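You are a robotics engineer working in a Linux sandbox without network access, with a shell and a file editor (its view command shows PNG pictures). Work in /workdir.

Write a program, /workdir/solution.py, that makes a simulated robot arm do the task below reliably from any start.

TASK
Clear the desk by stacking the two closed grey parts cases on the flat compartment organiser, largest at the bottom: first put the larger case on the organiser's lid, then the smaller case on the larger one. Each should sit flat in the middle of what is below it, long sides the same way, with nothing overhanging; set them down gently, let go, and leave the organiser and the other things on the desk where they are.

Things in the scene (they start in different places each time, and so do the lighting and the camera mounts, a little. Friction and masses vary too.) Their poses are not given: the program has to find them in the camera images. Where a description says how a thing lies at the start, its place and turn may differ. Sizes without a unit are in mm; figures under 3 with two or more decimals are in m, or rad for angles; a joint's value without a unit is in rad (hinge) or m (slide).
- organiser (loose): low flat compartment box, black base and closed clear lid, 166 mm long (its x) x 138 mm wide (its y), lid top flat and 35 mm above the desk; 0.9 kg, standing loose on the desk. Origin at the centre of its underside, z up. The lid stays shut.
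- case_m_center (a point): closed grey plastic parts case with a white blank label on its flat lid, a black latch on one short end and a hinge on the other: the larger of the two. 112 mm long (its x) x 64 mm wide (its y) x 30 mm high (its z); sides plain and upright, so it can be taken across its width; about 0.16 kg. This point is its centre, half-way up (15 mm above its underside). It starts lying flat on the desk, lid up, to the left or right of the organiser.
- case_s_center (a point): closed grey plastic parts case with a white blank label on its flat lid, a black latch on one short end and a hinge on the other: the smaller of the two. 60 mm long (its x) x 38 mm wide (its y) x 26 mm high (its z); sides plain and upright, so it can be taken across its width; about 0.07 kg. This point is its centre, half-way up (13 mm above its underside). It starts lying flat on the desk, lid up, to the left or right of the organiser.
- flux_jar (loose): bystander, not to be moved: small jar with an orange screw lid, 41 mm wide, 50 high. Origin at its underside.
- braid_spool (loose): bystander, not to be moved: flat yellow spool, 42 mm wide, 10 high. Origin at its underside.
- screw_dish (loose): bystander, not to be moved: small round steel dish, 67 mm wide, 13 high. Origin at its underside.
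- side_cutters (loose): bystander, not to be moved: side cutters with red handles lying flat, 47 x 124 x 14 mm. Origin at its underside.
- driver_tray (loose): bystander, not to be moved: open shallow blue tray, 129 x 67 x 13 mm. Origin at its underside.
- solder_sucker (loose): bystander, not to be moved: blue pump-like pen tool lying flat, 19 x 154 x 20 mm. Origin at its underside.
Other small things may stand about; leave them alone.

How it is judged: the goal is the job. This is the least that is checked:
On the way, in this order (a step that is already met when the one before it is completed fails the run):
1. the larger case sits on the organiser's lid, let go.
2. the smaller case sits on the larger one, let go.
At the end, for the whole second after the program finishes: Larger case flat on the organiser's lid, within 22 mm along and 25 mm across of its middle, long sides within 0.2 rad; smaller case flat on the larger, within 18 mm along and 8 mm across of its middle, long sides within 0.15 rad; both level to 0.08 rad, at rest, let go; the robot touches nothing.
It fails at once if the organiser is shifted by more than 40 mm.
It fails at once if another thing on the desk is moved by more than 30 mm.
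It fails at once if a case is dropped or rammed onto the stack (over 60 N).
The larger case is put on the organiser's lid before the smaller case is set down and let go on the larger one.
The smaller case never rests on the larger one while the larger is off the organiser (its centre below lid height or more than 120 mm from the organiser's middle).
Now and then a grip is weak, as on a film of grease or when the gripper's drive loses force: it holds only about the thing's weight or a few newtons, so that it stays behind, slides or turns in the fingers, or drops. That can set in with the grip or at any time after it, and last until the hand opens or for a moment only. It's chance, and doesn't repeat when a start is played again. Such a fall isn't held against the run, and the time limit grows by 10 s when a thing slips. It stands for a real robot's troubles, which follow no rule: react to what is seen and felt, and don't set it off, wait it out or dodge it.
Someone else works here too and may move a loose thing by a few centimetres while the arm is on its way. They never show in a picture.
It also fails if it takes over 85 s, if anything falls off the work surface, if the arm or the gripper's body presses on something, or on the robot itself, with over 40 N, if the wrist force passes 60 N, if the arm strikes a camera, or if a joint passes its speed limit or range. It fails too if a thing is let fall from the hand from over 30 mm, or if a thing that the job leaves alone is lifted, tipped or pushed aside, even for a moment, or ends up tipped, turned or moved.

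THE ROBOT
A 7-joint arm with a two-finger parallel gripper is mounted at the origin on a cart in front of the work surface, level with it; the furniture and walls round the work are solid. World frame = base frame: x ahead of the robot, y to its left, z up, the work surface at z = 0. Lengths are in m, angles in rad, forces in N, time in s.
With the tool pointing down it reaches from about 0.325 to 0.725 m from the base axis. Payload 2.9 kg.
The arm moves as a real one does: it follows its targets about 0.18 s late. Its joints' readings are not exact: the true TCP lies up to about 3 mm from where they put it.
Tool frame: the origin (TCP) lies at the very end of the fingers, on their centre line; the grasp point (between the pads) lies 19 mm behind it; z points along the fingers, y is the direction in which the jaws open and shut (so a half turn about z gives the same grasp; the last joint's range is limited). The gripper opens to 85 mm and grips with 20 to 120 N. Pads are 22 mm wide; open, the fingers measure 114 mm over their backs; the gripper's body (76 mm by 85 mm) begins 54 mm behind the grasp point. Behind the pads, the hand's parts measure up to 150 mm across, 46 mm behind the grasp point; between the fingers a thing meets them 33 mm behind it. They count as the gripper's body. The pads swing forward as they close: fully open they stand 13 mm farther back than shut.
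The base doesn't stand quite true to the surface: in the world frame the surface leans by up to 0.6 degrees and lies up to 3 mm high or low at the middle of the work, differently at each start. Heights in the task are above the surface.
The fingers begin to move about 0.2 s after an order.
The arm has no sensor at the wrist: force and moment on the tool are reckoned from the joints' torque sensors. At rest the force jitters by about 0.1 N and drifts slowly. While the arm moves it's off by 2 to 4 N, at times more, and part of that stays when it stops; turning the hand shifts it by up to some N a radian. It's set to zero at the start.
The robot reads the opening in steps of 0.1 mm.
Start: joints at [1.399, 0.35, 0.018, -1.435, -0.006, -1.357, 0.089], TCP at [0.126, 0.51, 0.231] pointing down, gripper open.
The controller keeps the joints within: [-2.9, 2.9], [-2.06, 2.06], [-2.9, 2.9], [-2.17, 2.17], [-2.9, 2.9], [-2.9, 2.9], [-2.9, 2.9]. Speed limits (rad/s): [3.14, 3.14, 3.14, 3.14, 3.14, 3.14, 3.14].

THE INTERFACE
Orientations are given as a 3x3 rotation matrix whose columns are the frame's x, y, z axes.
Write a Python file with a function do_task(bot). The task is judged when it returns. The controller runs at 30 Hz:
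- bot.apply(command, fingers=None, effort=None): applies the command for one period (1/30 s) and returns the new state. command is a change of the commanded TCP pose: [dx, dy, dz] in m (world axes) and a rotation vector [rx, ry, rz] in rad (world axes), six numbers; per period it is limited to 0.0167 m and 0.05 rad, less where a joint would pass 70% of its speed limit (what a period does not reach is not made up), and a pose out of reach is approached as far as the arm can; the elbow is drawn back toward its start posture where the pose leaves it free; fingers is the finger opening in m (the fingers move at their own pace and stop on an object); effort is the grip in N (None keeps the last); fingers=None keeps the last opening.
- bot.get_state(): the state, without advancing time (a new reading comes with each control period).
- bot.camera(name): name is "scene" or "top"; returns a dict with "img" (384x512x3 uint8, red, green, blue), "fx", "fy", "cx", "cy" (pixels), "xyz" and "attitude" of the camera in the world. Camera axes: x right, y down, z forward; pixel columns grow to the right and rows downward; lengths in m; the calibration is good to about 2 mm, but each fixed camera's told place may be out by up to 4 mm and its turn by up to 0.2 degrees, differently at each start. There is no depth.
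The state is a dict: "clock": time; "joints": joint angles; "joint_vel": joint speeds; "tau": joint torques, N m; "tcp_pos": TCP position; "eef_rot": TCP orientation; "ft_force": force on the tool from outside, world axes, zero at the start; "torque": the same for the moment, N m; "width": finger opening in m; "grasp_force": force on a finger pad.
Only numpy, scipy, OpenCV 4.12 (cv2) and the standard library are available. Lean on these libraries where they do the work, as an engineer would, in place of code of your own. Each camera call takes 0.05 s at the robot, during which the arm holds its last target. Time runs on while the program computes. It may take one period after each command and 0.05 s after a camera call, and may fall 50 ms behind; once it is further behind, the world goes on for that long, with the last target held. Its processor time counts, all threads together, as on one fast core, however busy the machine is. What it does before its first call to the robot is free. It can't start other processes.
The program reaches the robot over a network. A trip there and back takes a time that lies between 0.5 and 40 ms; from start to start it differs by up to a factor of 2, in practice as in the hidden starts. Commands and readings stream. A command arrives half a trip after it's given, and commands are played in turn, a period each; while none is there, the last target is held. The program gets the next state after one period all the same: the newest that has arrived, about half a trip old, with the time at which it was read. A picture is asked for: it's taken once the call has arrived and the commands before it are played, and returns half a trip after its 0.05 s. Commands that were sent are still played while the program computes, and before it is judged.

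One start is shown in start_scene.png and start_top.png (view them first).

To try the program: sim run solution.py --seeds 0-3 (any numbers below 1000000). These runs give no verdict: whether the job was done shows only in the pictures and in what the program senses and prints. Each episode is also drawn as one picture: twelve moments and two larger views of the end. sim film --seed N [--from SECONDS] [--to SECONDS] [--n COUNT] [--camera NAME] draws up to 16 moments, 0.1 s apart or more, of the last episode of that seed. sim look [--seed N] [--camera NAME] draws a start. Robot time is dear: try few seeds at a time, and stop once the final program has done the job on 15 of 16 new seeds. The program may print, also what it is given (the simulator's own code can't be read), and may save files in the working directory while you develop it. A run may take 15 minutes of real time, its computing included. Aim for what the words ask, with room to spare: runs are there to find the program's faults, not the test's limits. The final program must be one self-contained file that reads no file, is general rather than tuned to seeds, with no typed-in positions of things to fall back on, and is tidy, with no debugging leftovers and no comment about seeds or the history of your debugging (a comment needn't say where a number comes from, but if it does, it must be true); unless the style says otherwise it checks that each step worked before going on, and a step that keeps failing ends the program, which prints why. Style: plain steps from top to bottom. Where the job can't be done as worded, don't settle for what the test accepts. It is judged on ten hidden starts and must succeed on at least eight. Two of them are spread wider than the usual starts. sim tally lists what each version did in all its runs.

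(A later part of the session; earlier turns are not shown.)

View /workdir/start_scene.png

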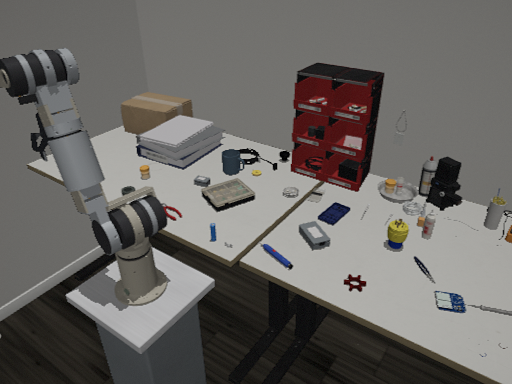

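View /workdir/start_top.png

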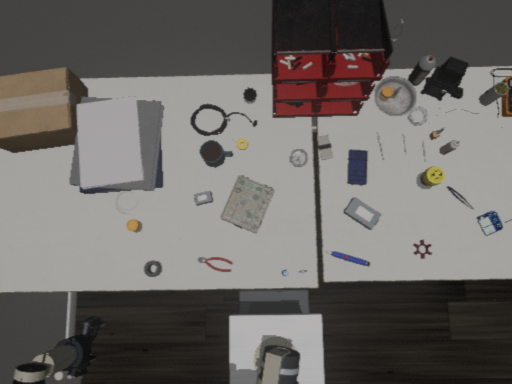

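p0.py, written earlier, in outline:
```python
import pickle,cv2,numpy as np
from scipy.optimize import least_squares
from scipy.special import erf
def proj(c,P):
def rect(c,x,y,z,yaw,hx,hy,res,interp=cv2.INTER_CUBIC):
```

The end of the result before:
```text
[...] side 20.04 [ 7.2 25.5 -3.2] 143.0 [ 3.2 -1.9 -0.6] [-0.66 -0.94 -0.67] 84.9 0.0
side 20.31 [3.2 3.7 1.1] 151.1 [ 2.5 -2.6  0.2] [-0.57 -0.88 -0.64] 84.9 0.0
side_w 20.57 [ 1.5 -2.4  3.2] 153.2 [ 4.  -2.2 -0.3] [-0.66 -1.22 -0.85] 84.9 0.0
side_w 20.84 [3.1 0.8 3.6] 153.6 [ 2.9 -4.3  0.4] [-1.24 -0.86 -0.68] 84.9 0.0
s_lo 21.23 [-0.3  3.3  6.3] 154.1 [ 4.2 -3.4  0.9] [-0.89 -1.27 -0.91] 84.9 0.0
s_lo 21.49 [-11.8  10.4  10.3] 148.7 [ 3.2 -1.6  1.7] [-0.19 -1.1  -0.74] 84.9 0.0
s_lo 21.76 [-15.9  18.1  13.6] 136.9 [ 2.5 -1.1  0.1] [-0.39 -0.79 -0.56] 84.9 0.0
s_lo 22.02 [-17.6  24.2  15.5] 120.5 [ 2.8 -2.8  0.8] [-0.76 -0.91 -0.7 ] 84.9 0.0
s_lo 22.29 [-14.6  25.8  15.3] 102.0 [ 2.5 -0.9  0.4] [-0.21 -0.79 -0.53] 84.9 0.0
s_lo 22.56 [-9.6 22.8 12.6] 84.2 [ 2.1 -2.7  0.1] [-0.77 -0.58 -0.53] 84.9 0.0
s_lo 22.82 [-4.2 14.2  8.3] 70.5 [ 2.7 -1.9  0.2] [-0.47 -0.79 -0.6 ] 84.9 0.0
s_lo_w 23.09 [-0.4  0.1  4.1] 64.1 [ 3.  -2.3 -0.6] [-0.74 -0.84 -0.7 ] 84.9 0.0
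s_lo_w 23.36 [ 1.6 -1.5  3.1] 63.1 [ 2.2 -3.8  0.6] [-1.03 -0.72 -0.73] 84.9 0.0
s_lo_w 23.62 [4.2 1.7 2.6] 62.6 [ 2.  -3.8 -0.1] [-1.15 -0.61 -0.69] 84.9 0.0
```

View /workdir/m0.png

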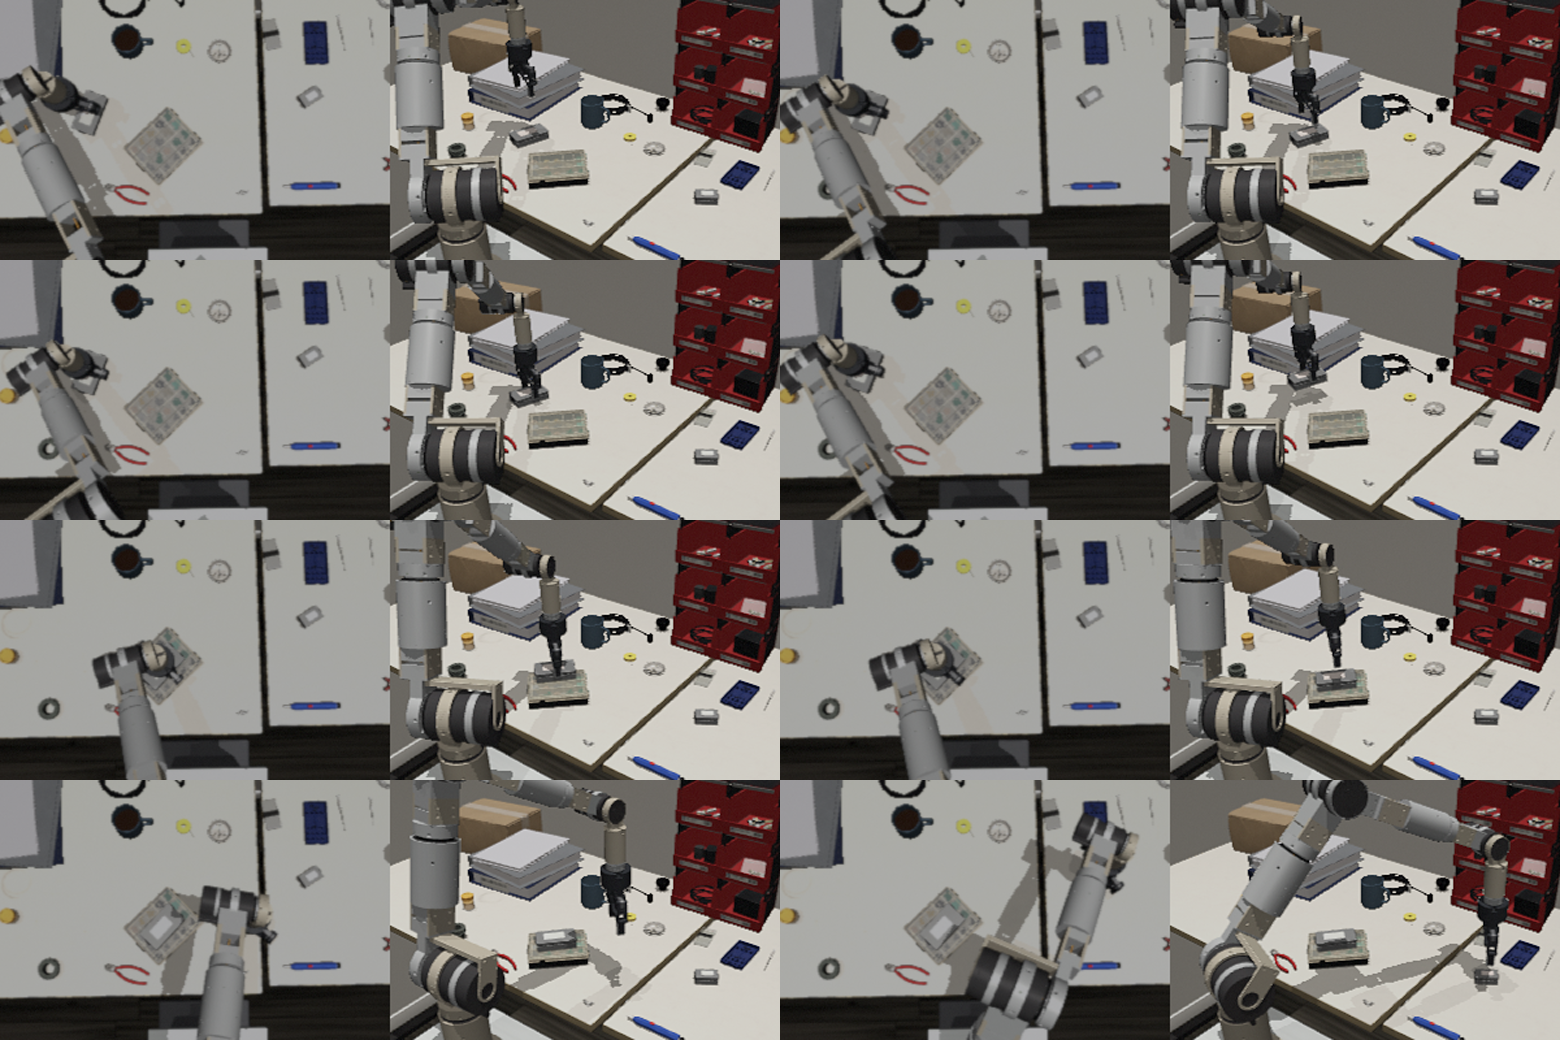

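```bash
cd /workdir; time (for s in $(seq 24 183); do p=$(sim look --seed $s --camera top | awk '{print $2}'); mv $p looks/top_$s.png; done); ls looks | wc -l
```

```text
208

real	5m10.464s
user	0m3.515s
sys	0m0.873s
```

```bash
cd /workdir; cat > calib_looks.py <<'E'
# approximate calibration for uncalibrated looks, by registering them on a calibrated picture (development only)
from p0 import *
ref=pickle.load(open('data/s0.pkl','rb'))['top']
def feat(im,s):
    g=cv2.cvtColor(im,cv2.COLOR_RGB2GRAY).astype(np.float32); return cv2.GaussianBlur(g/np.median(g[100:280,120:400]),(0,0),s)
mask=np.full((384,512),255,np.uint8); mask[130:275,125:410]=0; mask[310:]=0
K=np.array([[ref['fx'],0,ref['cx']],[0,ref['fy'],ref['cy']],[0,0,1]])
G=np.array([[x,y,0.] for x in np.linspace(.25,.9,5) for y in np.linspace(-.6,.6,5)])
out={}
for s in range(184):
    im=cv2.imread('looks/top_%d.png'%s)[...,::-1].copy()
    if s<24: out[s]=pickle.load(open('data/s%d.pkl'%s,'rb'))['top']; continue
    H=np.eye(3,dtype=np.float32)
    for sg,mo in((8,cv2.MOTION_HOMOGRAPHY),(2,cv2.MOTION_HOMOGRAPHY)):
        cc,H=cv2.findTransformECC(feat(ref['img'],sg),feat(im,sg),H,mo,(3,40,1e-4),mask,1)
    px=cv2.perspectiveTransform(proj(ref,G)[None],H)[0]
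    _,r,t=cv2.solvePnP(G,px,K,None); R=cv2.Rodrigues(r)[0]
    out[s]=dict(ref,img=im,attitude=R.T,xyz=(-R.T@t)[:,0])
    if cc<.93 or abs(out[s]['xyz'][2]-1.35)>.04: print(s,cc,out[s]['xyz'])
pickle.dump(out,open('tops.pkl','wb'))
E
time python3 calib_looks.py
cat > vis.py <<'E'
from collections import namedtuple

import cv2
import numpy as np
from scipy.optimize import least_squares

Box = namedtuple("Box", "name length width height")
ORGANISER = Box("organiser", 0.166, 0.138, 0.035)
LARGE = Box("larger case", 0.112, 0.064, 0.030)
SMALL = Box("smaller case", 0.060, 0.038, 0.026)
LABEL_LENGTH, LABEL_WIDTH, LABEL_OFFSET = 0.53, 0.515, 0.04   # shares of the lid, measured in pictures
CELL = 0.002
WORK_MIDDLE, WORK_HALF = np.array([0.50, 0.0, 0.0]), (0.32, 0.62)

def wrap(angle):
    return (angle + np.pi / 2) % np.pi - np.pi / 2

def to_world(pose, along, across):
    c, s = np.cos(pose[2]), np.sin(pose[2])
    return np.stack([pose[0] + c * along - s * across, pose[1] + s * along + c * across], -1)

def to_local(pose, xy):
    dx, dy = np.moveaxis(np.asarray(xy)[..., :2] - pose[:2], -1, 0)
    c, s = np.cos(pose[2]), np.sin(pose[2])
    return c * dx + s * dy, c * dy - s * dx

def grid(half, cell=CELL):
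    nx, ny = (round(h / cell) for h in half)
    return np.meshgrid(np.arange(-nx, nx + 1) * cell, np.arange(-ny, ny + 1) * cell)

def project(picture, xy, z):
    points = np.concatenate([xy, np.full_like(xy[..., :1], z)], -1)
    seen = (points - picture["xyz"]) @ np.asarray(picture["attitude"])
    return seen[..., :2] / seen[..., 2:] * [picture["fx"], picture["fy"]] + [picture["cx"], picture["cy"]]

def plan_view(picture, pose, z, half, cell=CELL, image=None):
    image = picture["img"] if image is None else image
    pixels = project(picture, to_world(pose, *grid(half, cell)), z).astype(np.float32)
    return cv2.remap(image.astype(np.float32), pixels, None, cv2.INTER_LINEAR, borderMode=cv2.BORDER_REPLICATE)

def balanced(picture):
    desk = np.median(plan_view(picture, WORK_MIDDLE, 0.0, (0.2, 0.4), 0.01), axis=(0, 1))
    return (picture["img"] / desk).astype(np.float32)

def best_match(view, pose, turns, score_map):
    best = (-np.inf, None)
    for turn in turns:
        scores = np.nan_to_num(score_map(view, turn), nan=0, posinf=0, neginf=0)
        _, score, _, cell = cv2.minMaxLoc(scores)
        if score > best[0]:
            offset = (np.array(cell) - (np.array(scores.shape[::-1]) - 1) / 2) * CELL
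            best = (score, np.r_[to_world(pose, *offset), pose[2] + turn])
    return best

def depth_inside(length, width, turn, reach, offset=0.0):
    along, across = to_local(np.array([0, 0, turn]), np.stack(grid((reach, reach)), -1))
    return np.minimum(length / 2 - abs(along - offset), width / 2 - abs(across)).astype(np.float32)

def find_organiser(picture):
    red, green, blue = cv2.split(balanced(picture))
    grey = (red + green + blue) / 3
    warmth = np.clip(((red + green) / 2 - blue) / (grey + 0.05) / 0.05, 0, 1) * (grey > 0.4)
    def rim_contrast(view, turn):
        depth = depth_inside(ORGANISER.length, ORGANISER.width, turn, 0.125)
        band = np.float32(np.clip(depth / 0.003, -1, 1) * (abs(depth) < 0.010))
        return cv2.matchTemplate(view, band / band.clip(0).sum(), cv2.TM_CCORR)
    view = plan_view(picture, WORK_MIDDLE, ORGANISER.height, (0.36,0.5), image=warmth)
    _, pose = best_match(view, WORK_MIDDLE, np.radians(np.arange(0, 180, 6)), rim_contrast)
    view = plan_view(picture, pose, ORGANISER.height, (0.135, 0.135), image=warmth)
    return best_match(view, pose, np.radians(np.arange(-5, 5.1, .5)), rim_contrast)

def find_label(picture, case, erase=None):
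    def likeness(view, turn):
        reach = np.hypot(case.length, case.width) / 2
        label = depth_inside(LABEL_LENGTH * case.length, LABEL_WIDTH * case.width, turn, reach)
        lid = depth_inside(0.92 * case.length, case.width, turn, reach) > 0.002
        r = cv2.matchTemplate(view, np.clip(label / 0.003, -1, 1), cv2.TM_CCOEFF_NORMED, mask=np.float32(lid))
        if erase is not None:
            c=np.array(r.shape[::-1])//2+np.round((erase[:2]-WORK_MIDDLE[:2])/CELL).astype(int); cv2.circle(r,tuple(map(int,c)),12,0,-1)
        return r
    view = plan_view(picture, WORK_MIDDLE, case.height, WORK_HALF).mean(2)
    return best_match(view, WORK_MIDDLE, np.radians(np.arange(0, 180, 12)), likeness)
E
cat > t1.py <<'E'
from vis import *
import pickle,time
from multiprocessing import Pool
cv2.setNumThreads(1)
T=pickle.load(open('tops.pkl','rb'))
def f(s):
    c=T[s];t=time.process_time();o=find_organiser(c);t1=time.process_time();m=find_label(c,LARGE);k=find_label(c,SMALL);t2=time.process_time()
    return o,m,k,find_label(c,LARGE,m[1]),find_label(c,SMALL,k[1]),t1-t,t2-t1
R=Pool(4).map(f,range(184)); pickle.dump(R,open('R.pkl','wb'))
for j,n in enumerate(['org','M','S','M2','S2']):
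    sc=np.array([r[j][0] for r in R]);P=np.array([r[j][1] for r in R]);print(n,np.round(np.percentile(sc,[0,2,10,50,90,100]),2),np.argsort(sc)[:5],P.min(0).round(2),P.max(0).round(2),np.round(np.percentile(np.hypot(P[:,0],P[:,1]),[0,5,95,100]),3))
print(np.mean([r[5:] for r in R],0))
E
python3 t1.py
```

```text
111 0.8966683538308211 [0.35802588 0.01674634 1.3395241 ]
151 0.860653812355043 [0.33351567 0.01947685 1.34919023]
154 0.9009137404215465 [0.33095353 0.03149009 1.35554296]
org [0.25 0.28 0.39 0.71 0.8  0.85] [ 34  43  99  31 137] [ 0.34 -0.23 -0.04] [0.66 0.16 3.08] [0.411 0.432 0.631 0.664]
M [0.84 0.92 0.96 0.97 0.99 0.99] [94 48 90 95 64] [ 0.34 -0.47  0.  ] [0.64 0.46 2.93] [0.436 0.496 0.691 0.71 ]
S [0.93 0.94 0.95 0.97 0.98 0.98] [104 120  74  82  24] [ 0.35 -0.48  0.  ] [0.65 0.47 2.93] [0.446 0.494 0.697 0.716]
M2 [0.54 0.55 0.55 0.56 0.61 0.71] [131 103  64  62   4] [ 0.25 -0.44  0.  ] [0.68 0.49 2.93] [0.278 0.297 0.701 0.824]
S2 [0.74 0.75 0.75 0.76 0.78 0.87] [56 35 33 66 48] [ 0.22 -0.46  0.  ] [0.72 0.45 2.93] [0.216 0.35  0.717 0.782]
[0.06779792 0.63894854]

real	0m13.437s
user	0m16.720s
sys	0m2.638s
```

```bash
cd /workdir; cat > t2.py <<'E'
from vis import *
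import pickle,sys
T=pickle.load(open('tops.pkl','rb'));R=pickle.load(open('R.pkl','rb'))
def draw(s):
    c=T[s];im=cv2.resize(c['img'],None,fx=1.6,fy=1.6,interpolation=cv2.INTER_CUBIC)
    for (sc,p),b in zip(R[s][:3],(ORGANISER,LARGE,SMALL)):
        q=project(c,to_world(p,np.array([1,-1,-1,1])*b.length/2,np.array([1,1,-1,-1])*b.width/2),b.height)
        for k in q: cv2.circle(im,tuple(np.round((k+.5)*1.6-.5).astype(int).tolist()),1,(255,0,0),-1)
    im=im[160:480,176:688].copy(); cv2.putText(im,'%d %.2f %.2f %.2f'%(s,*[r[0] for r in R[s][:3]]),(5,15),0,.5,(255,255,0)); return im
S=[34,43,99,31,137,94,48,90,95,104,int(np.argmax([r[4][0] for r in R])),int(np.argmin([r[0][1][1] for r in R]))]
ims=[draw(s) for s in S]
cv2.imwrite('m0.png',np.vstack([np.hstack(ims[i*3:i*3+3]) for i in range(4)])[...,::-1])
# clearance across the jaws
rows=[]
for s in range(184):
  c=T[s];b=balanced(c);g=b.mean(2);bad=((g<.5)|(np.ptp(b,axis=2)>.2)).astype(np.float32)
  for j,box in ((1,LARGE),(2,SMALL)):
    p=R[s][j][1];v=plan_view(c,p,.015,(.02,.11),image=bad);a,k=grid((.02,.11));m=(v>.5)&(abs(k)>box.width/2+.008)
    rows.append((abs(k[m]).min()-box.width/2 if m.any() else .1,s,j))
rows.sort();print([(round(r[0]*1e3),r[1],r[2]) for r in rows[:60]])
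ims=[]
for gap,s,j in rows[:48]:
    im=plan_view(T[s],R[s][j][1],.03,(.095,.115),.001).astype(np.uint8);cv2.putText(im,'%d %d'%(s,gap*1e3),(5,15),0,.5,(255,255,0));cv2.rectangle(im,(95-11,115-57),(95+11,115+57),(0,255,0));cv2.rectangle(im,(95-19,115-75),(95+19,115+75),(255,0,0));ims.append(im)
cv2.imwrite('m1.png',np.vstack([np.hstack(ims[i*8:i*8+8]) for i in range(6)])[...,::-1])
E
python3 t2.py
```

View /workdir/m0.png

View /workdir/m1.png

```text
[(21, 61, 2), (22, 109, 1), (26, 165, 1), (27, 15, 2), (28, 38, 1), (28, 80, 1), (29, 150, 2), (30, 108, 1), (30, 150, 1), (31, 59, 2), (31, 163, 2), (32, 73, 1), (32, 132, 1), (33, 111, 2), (34, 181, 1), (37, 11, 2), (38, 23, 1), (38, 152, 1), (39, 132, 2), (39, 142, 2), (40, 60, 1), (40, 118, 1), (40, 167, 1), (41, 54, 2), (41, 149, 2), (42, 67, 1), (42, 87, 1), (44, 13, 1), (44, 69, 1), (44, 99, 1), (44, 110, 1), (46, 37, 1), (46, 52, 1), (46, 143, 1), (47, 72, 2), (48, 78, 1), (49, 47, 2), (49, 118, 2), (49, 124, 2), (49, 174, 2), (51, 31, 2), (51, 33, 2), (51, 66, 2), (51, 96, 2), (51, 128, 2), (51, 139, 2), (51, 177, 2), (52, 55, 1), (52, 117, 1), (52, 133, 1), (52, 136, 1), (52, 141, 1), (53, 160, 2), (53, 167, 2), (54, 134, 1), (54, 176, 1), (55, 138, 2), (56, 84, 1), (56, 159, 1), (56, 163, 1)]
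```

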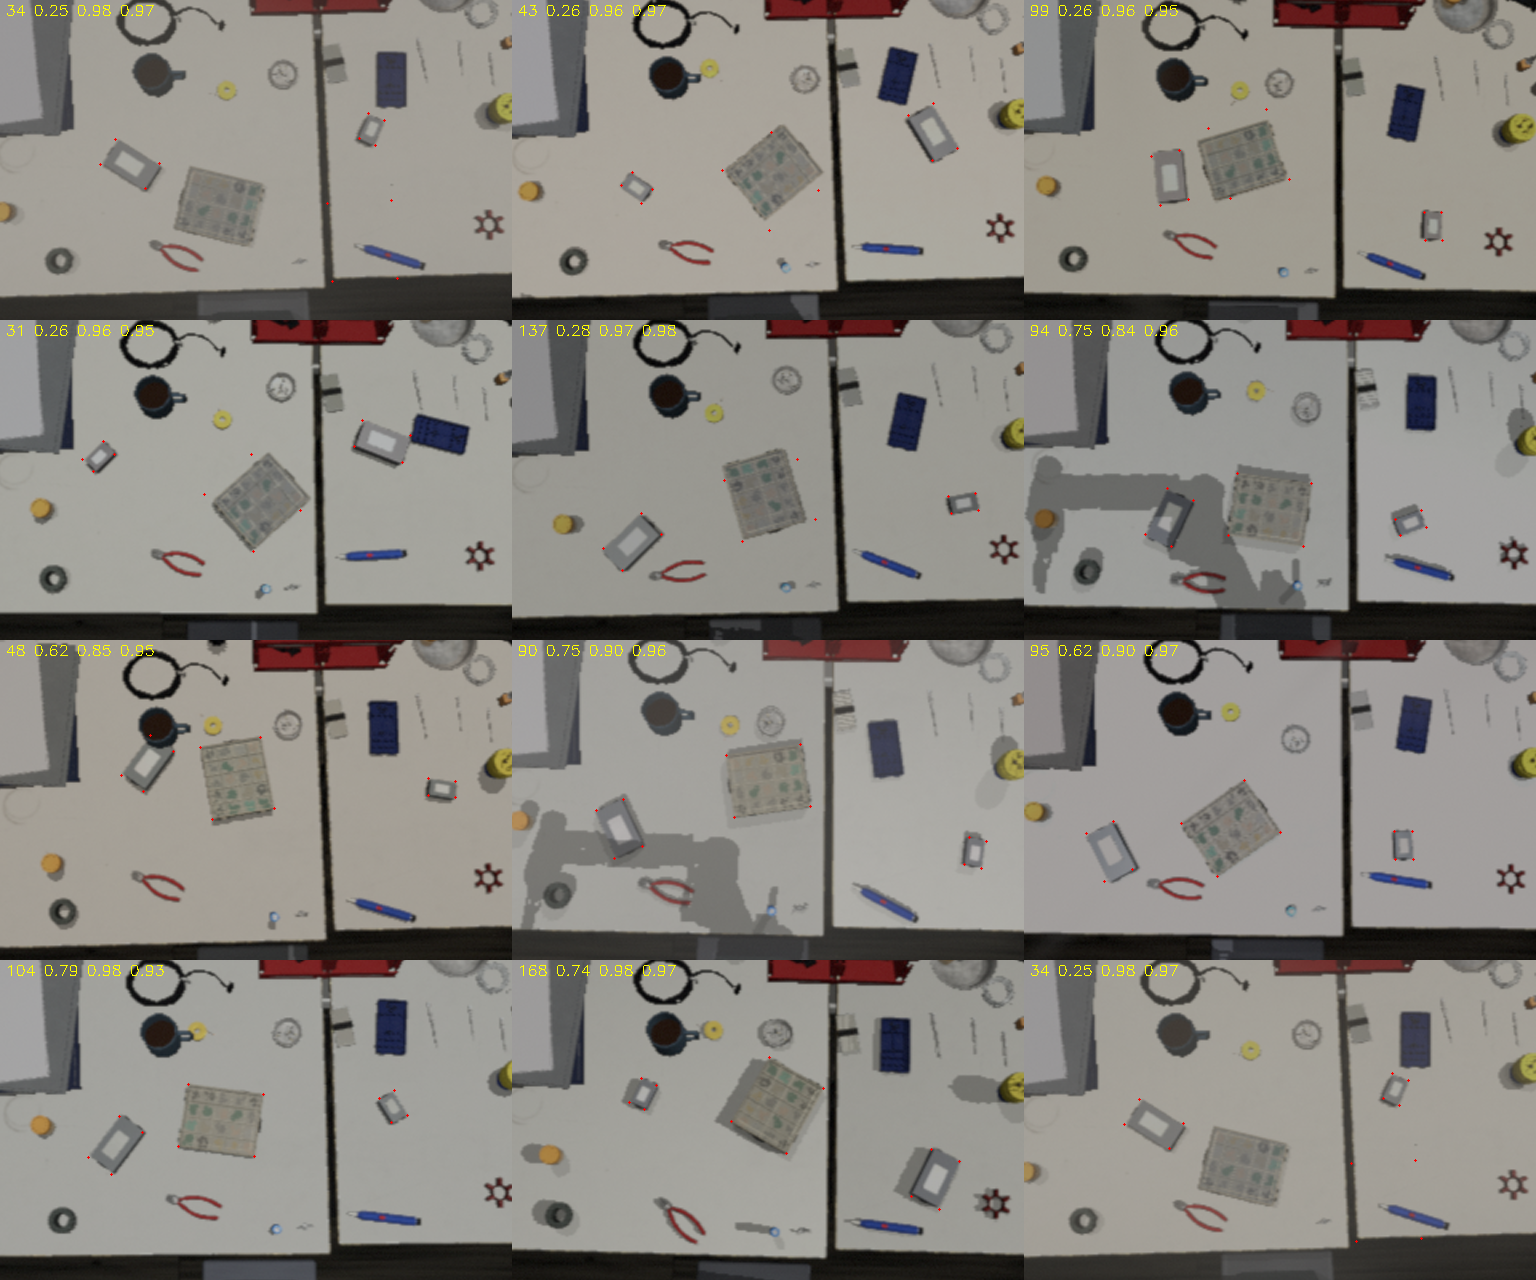

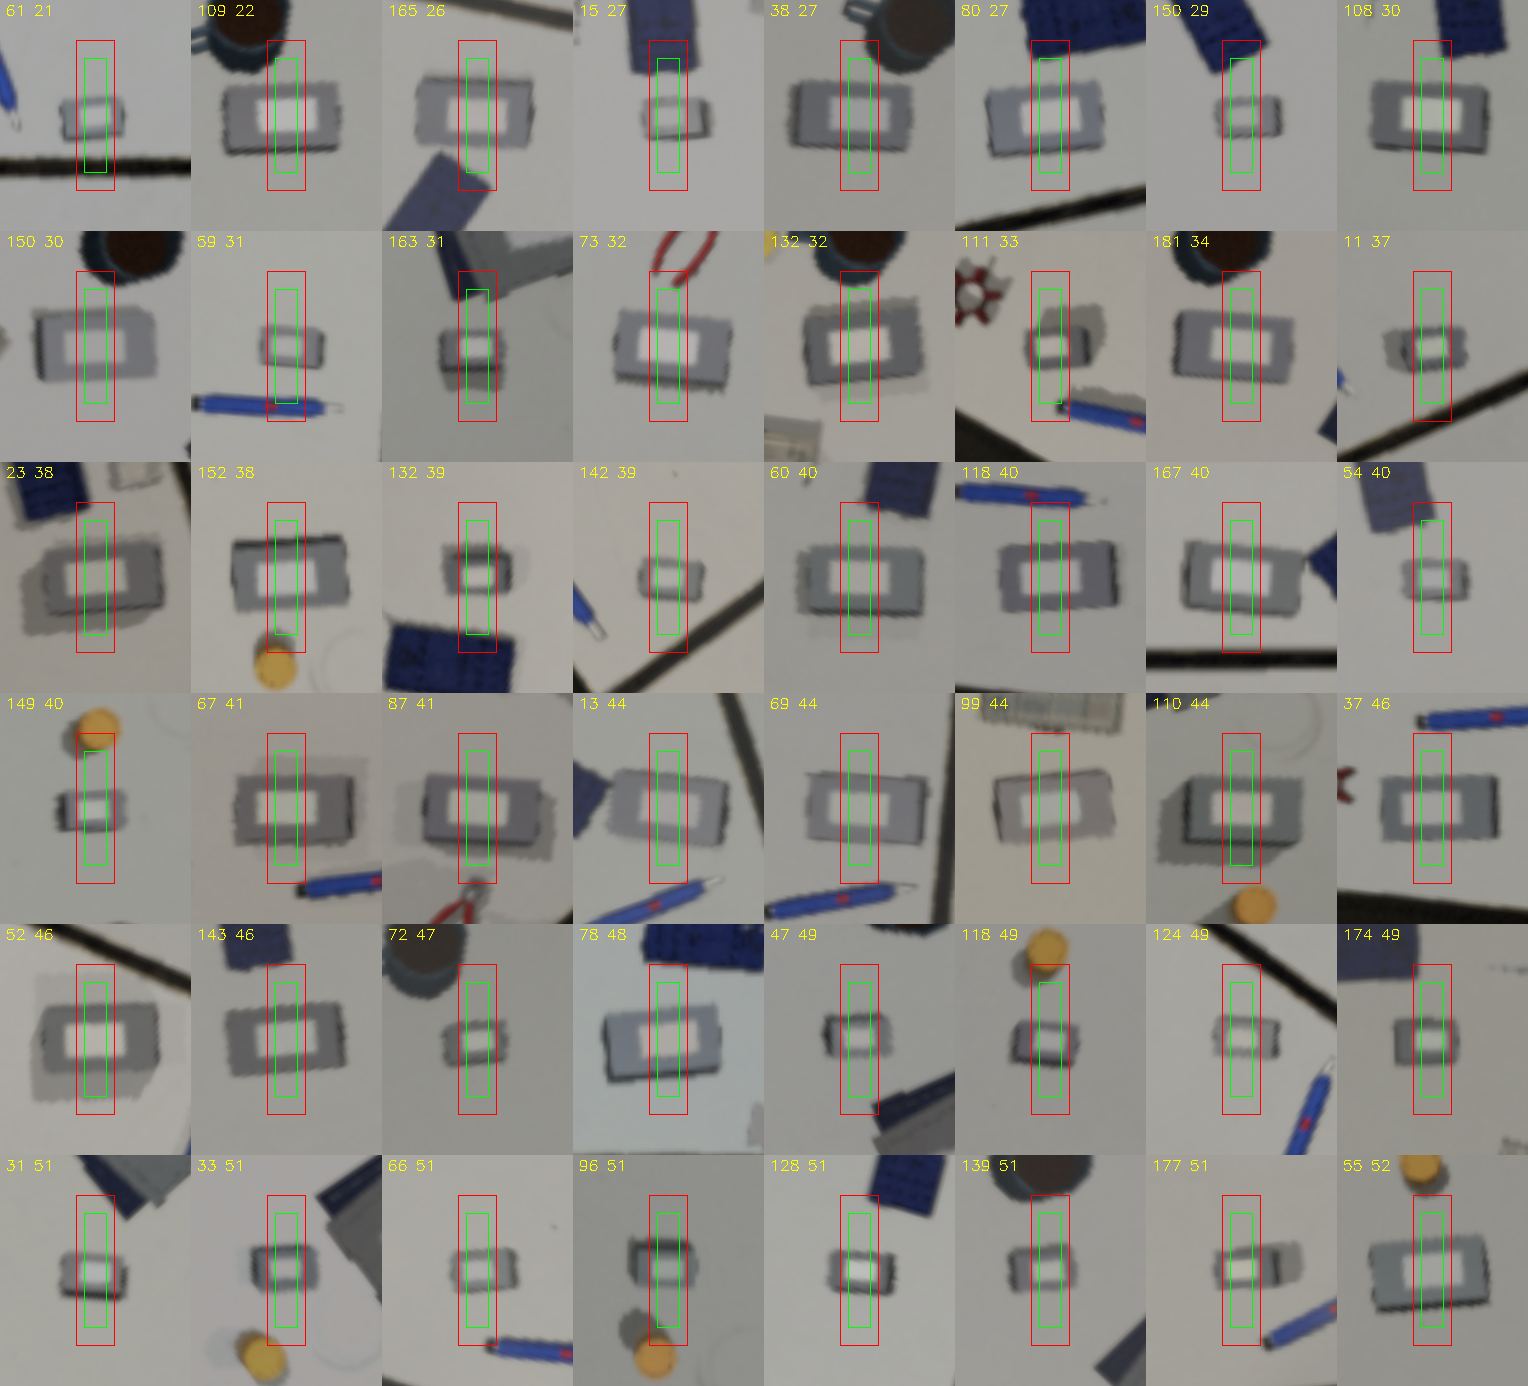

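```bash
cd /workdir; cat > t3.py <<'E'
from vis import *
import pickle
T=pickle.load(open('tops.pkl','rb'));R=pickle.load(open('R.pkl','rb'))
rows=[]
for s in (34,43,99,31,137,94,90,168,23,20,13,6):
    c=T[s];b=balanced(c);L=np.log(b+.05);g=L.mean(2);ch=L-g[...,None]
    chs=cv2.GaussianBlur(ch,(0,0),.7)
    cd=np.linalg.norm(chs,axis=2)
    tex=cv2.morphologyEx(g,cv2.MORPH_CLOSE,np.ones((5,5)))-cv2.morphologyEx(g,cv2.MORPH_OPEN,np.ones((5,5)))
    f=lambda a:np.repeat(np.clip(a,0,1)[...,None],3,2)*255
    ims=[c['img']*1.3,f(cd/.05),f(tex/.12),np.clip(ch*8+.5,0,1)*255]
    rows.append(np.hstack([plan_view(c,np.array([.5,0.05,-np.pi/2]),.035,(.19,.2),image=i)[::-1] for i in ims]))
cv2.imwrite('m0.png',np.clip(np.hstack([np.vstack(rows[:6]),np.vstack(rows[6:])])[...,::-1],0,255).astype(np.uint8))
E
python3 t3.py
```

View /workdir/m0.png

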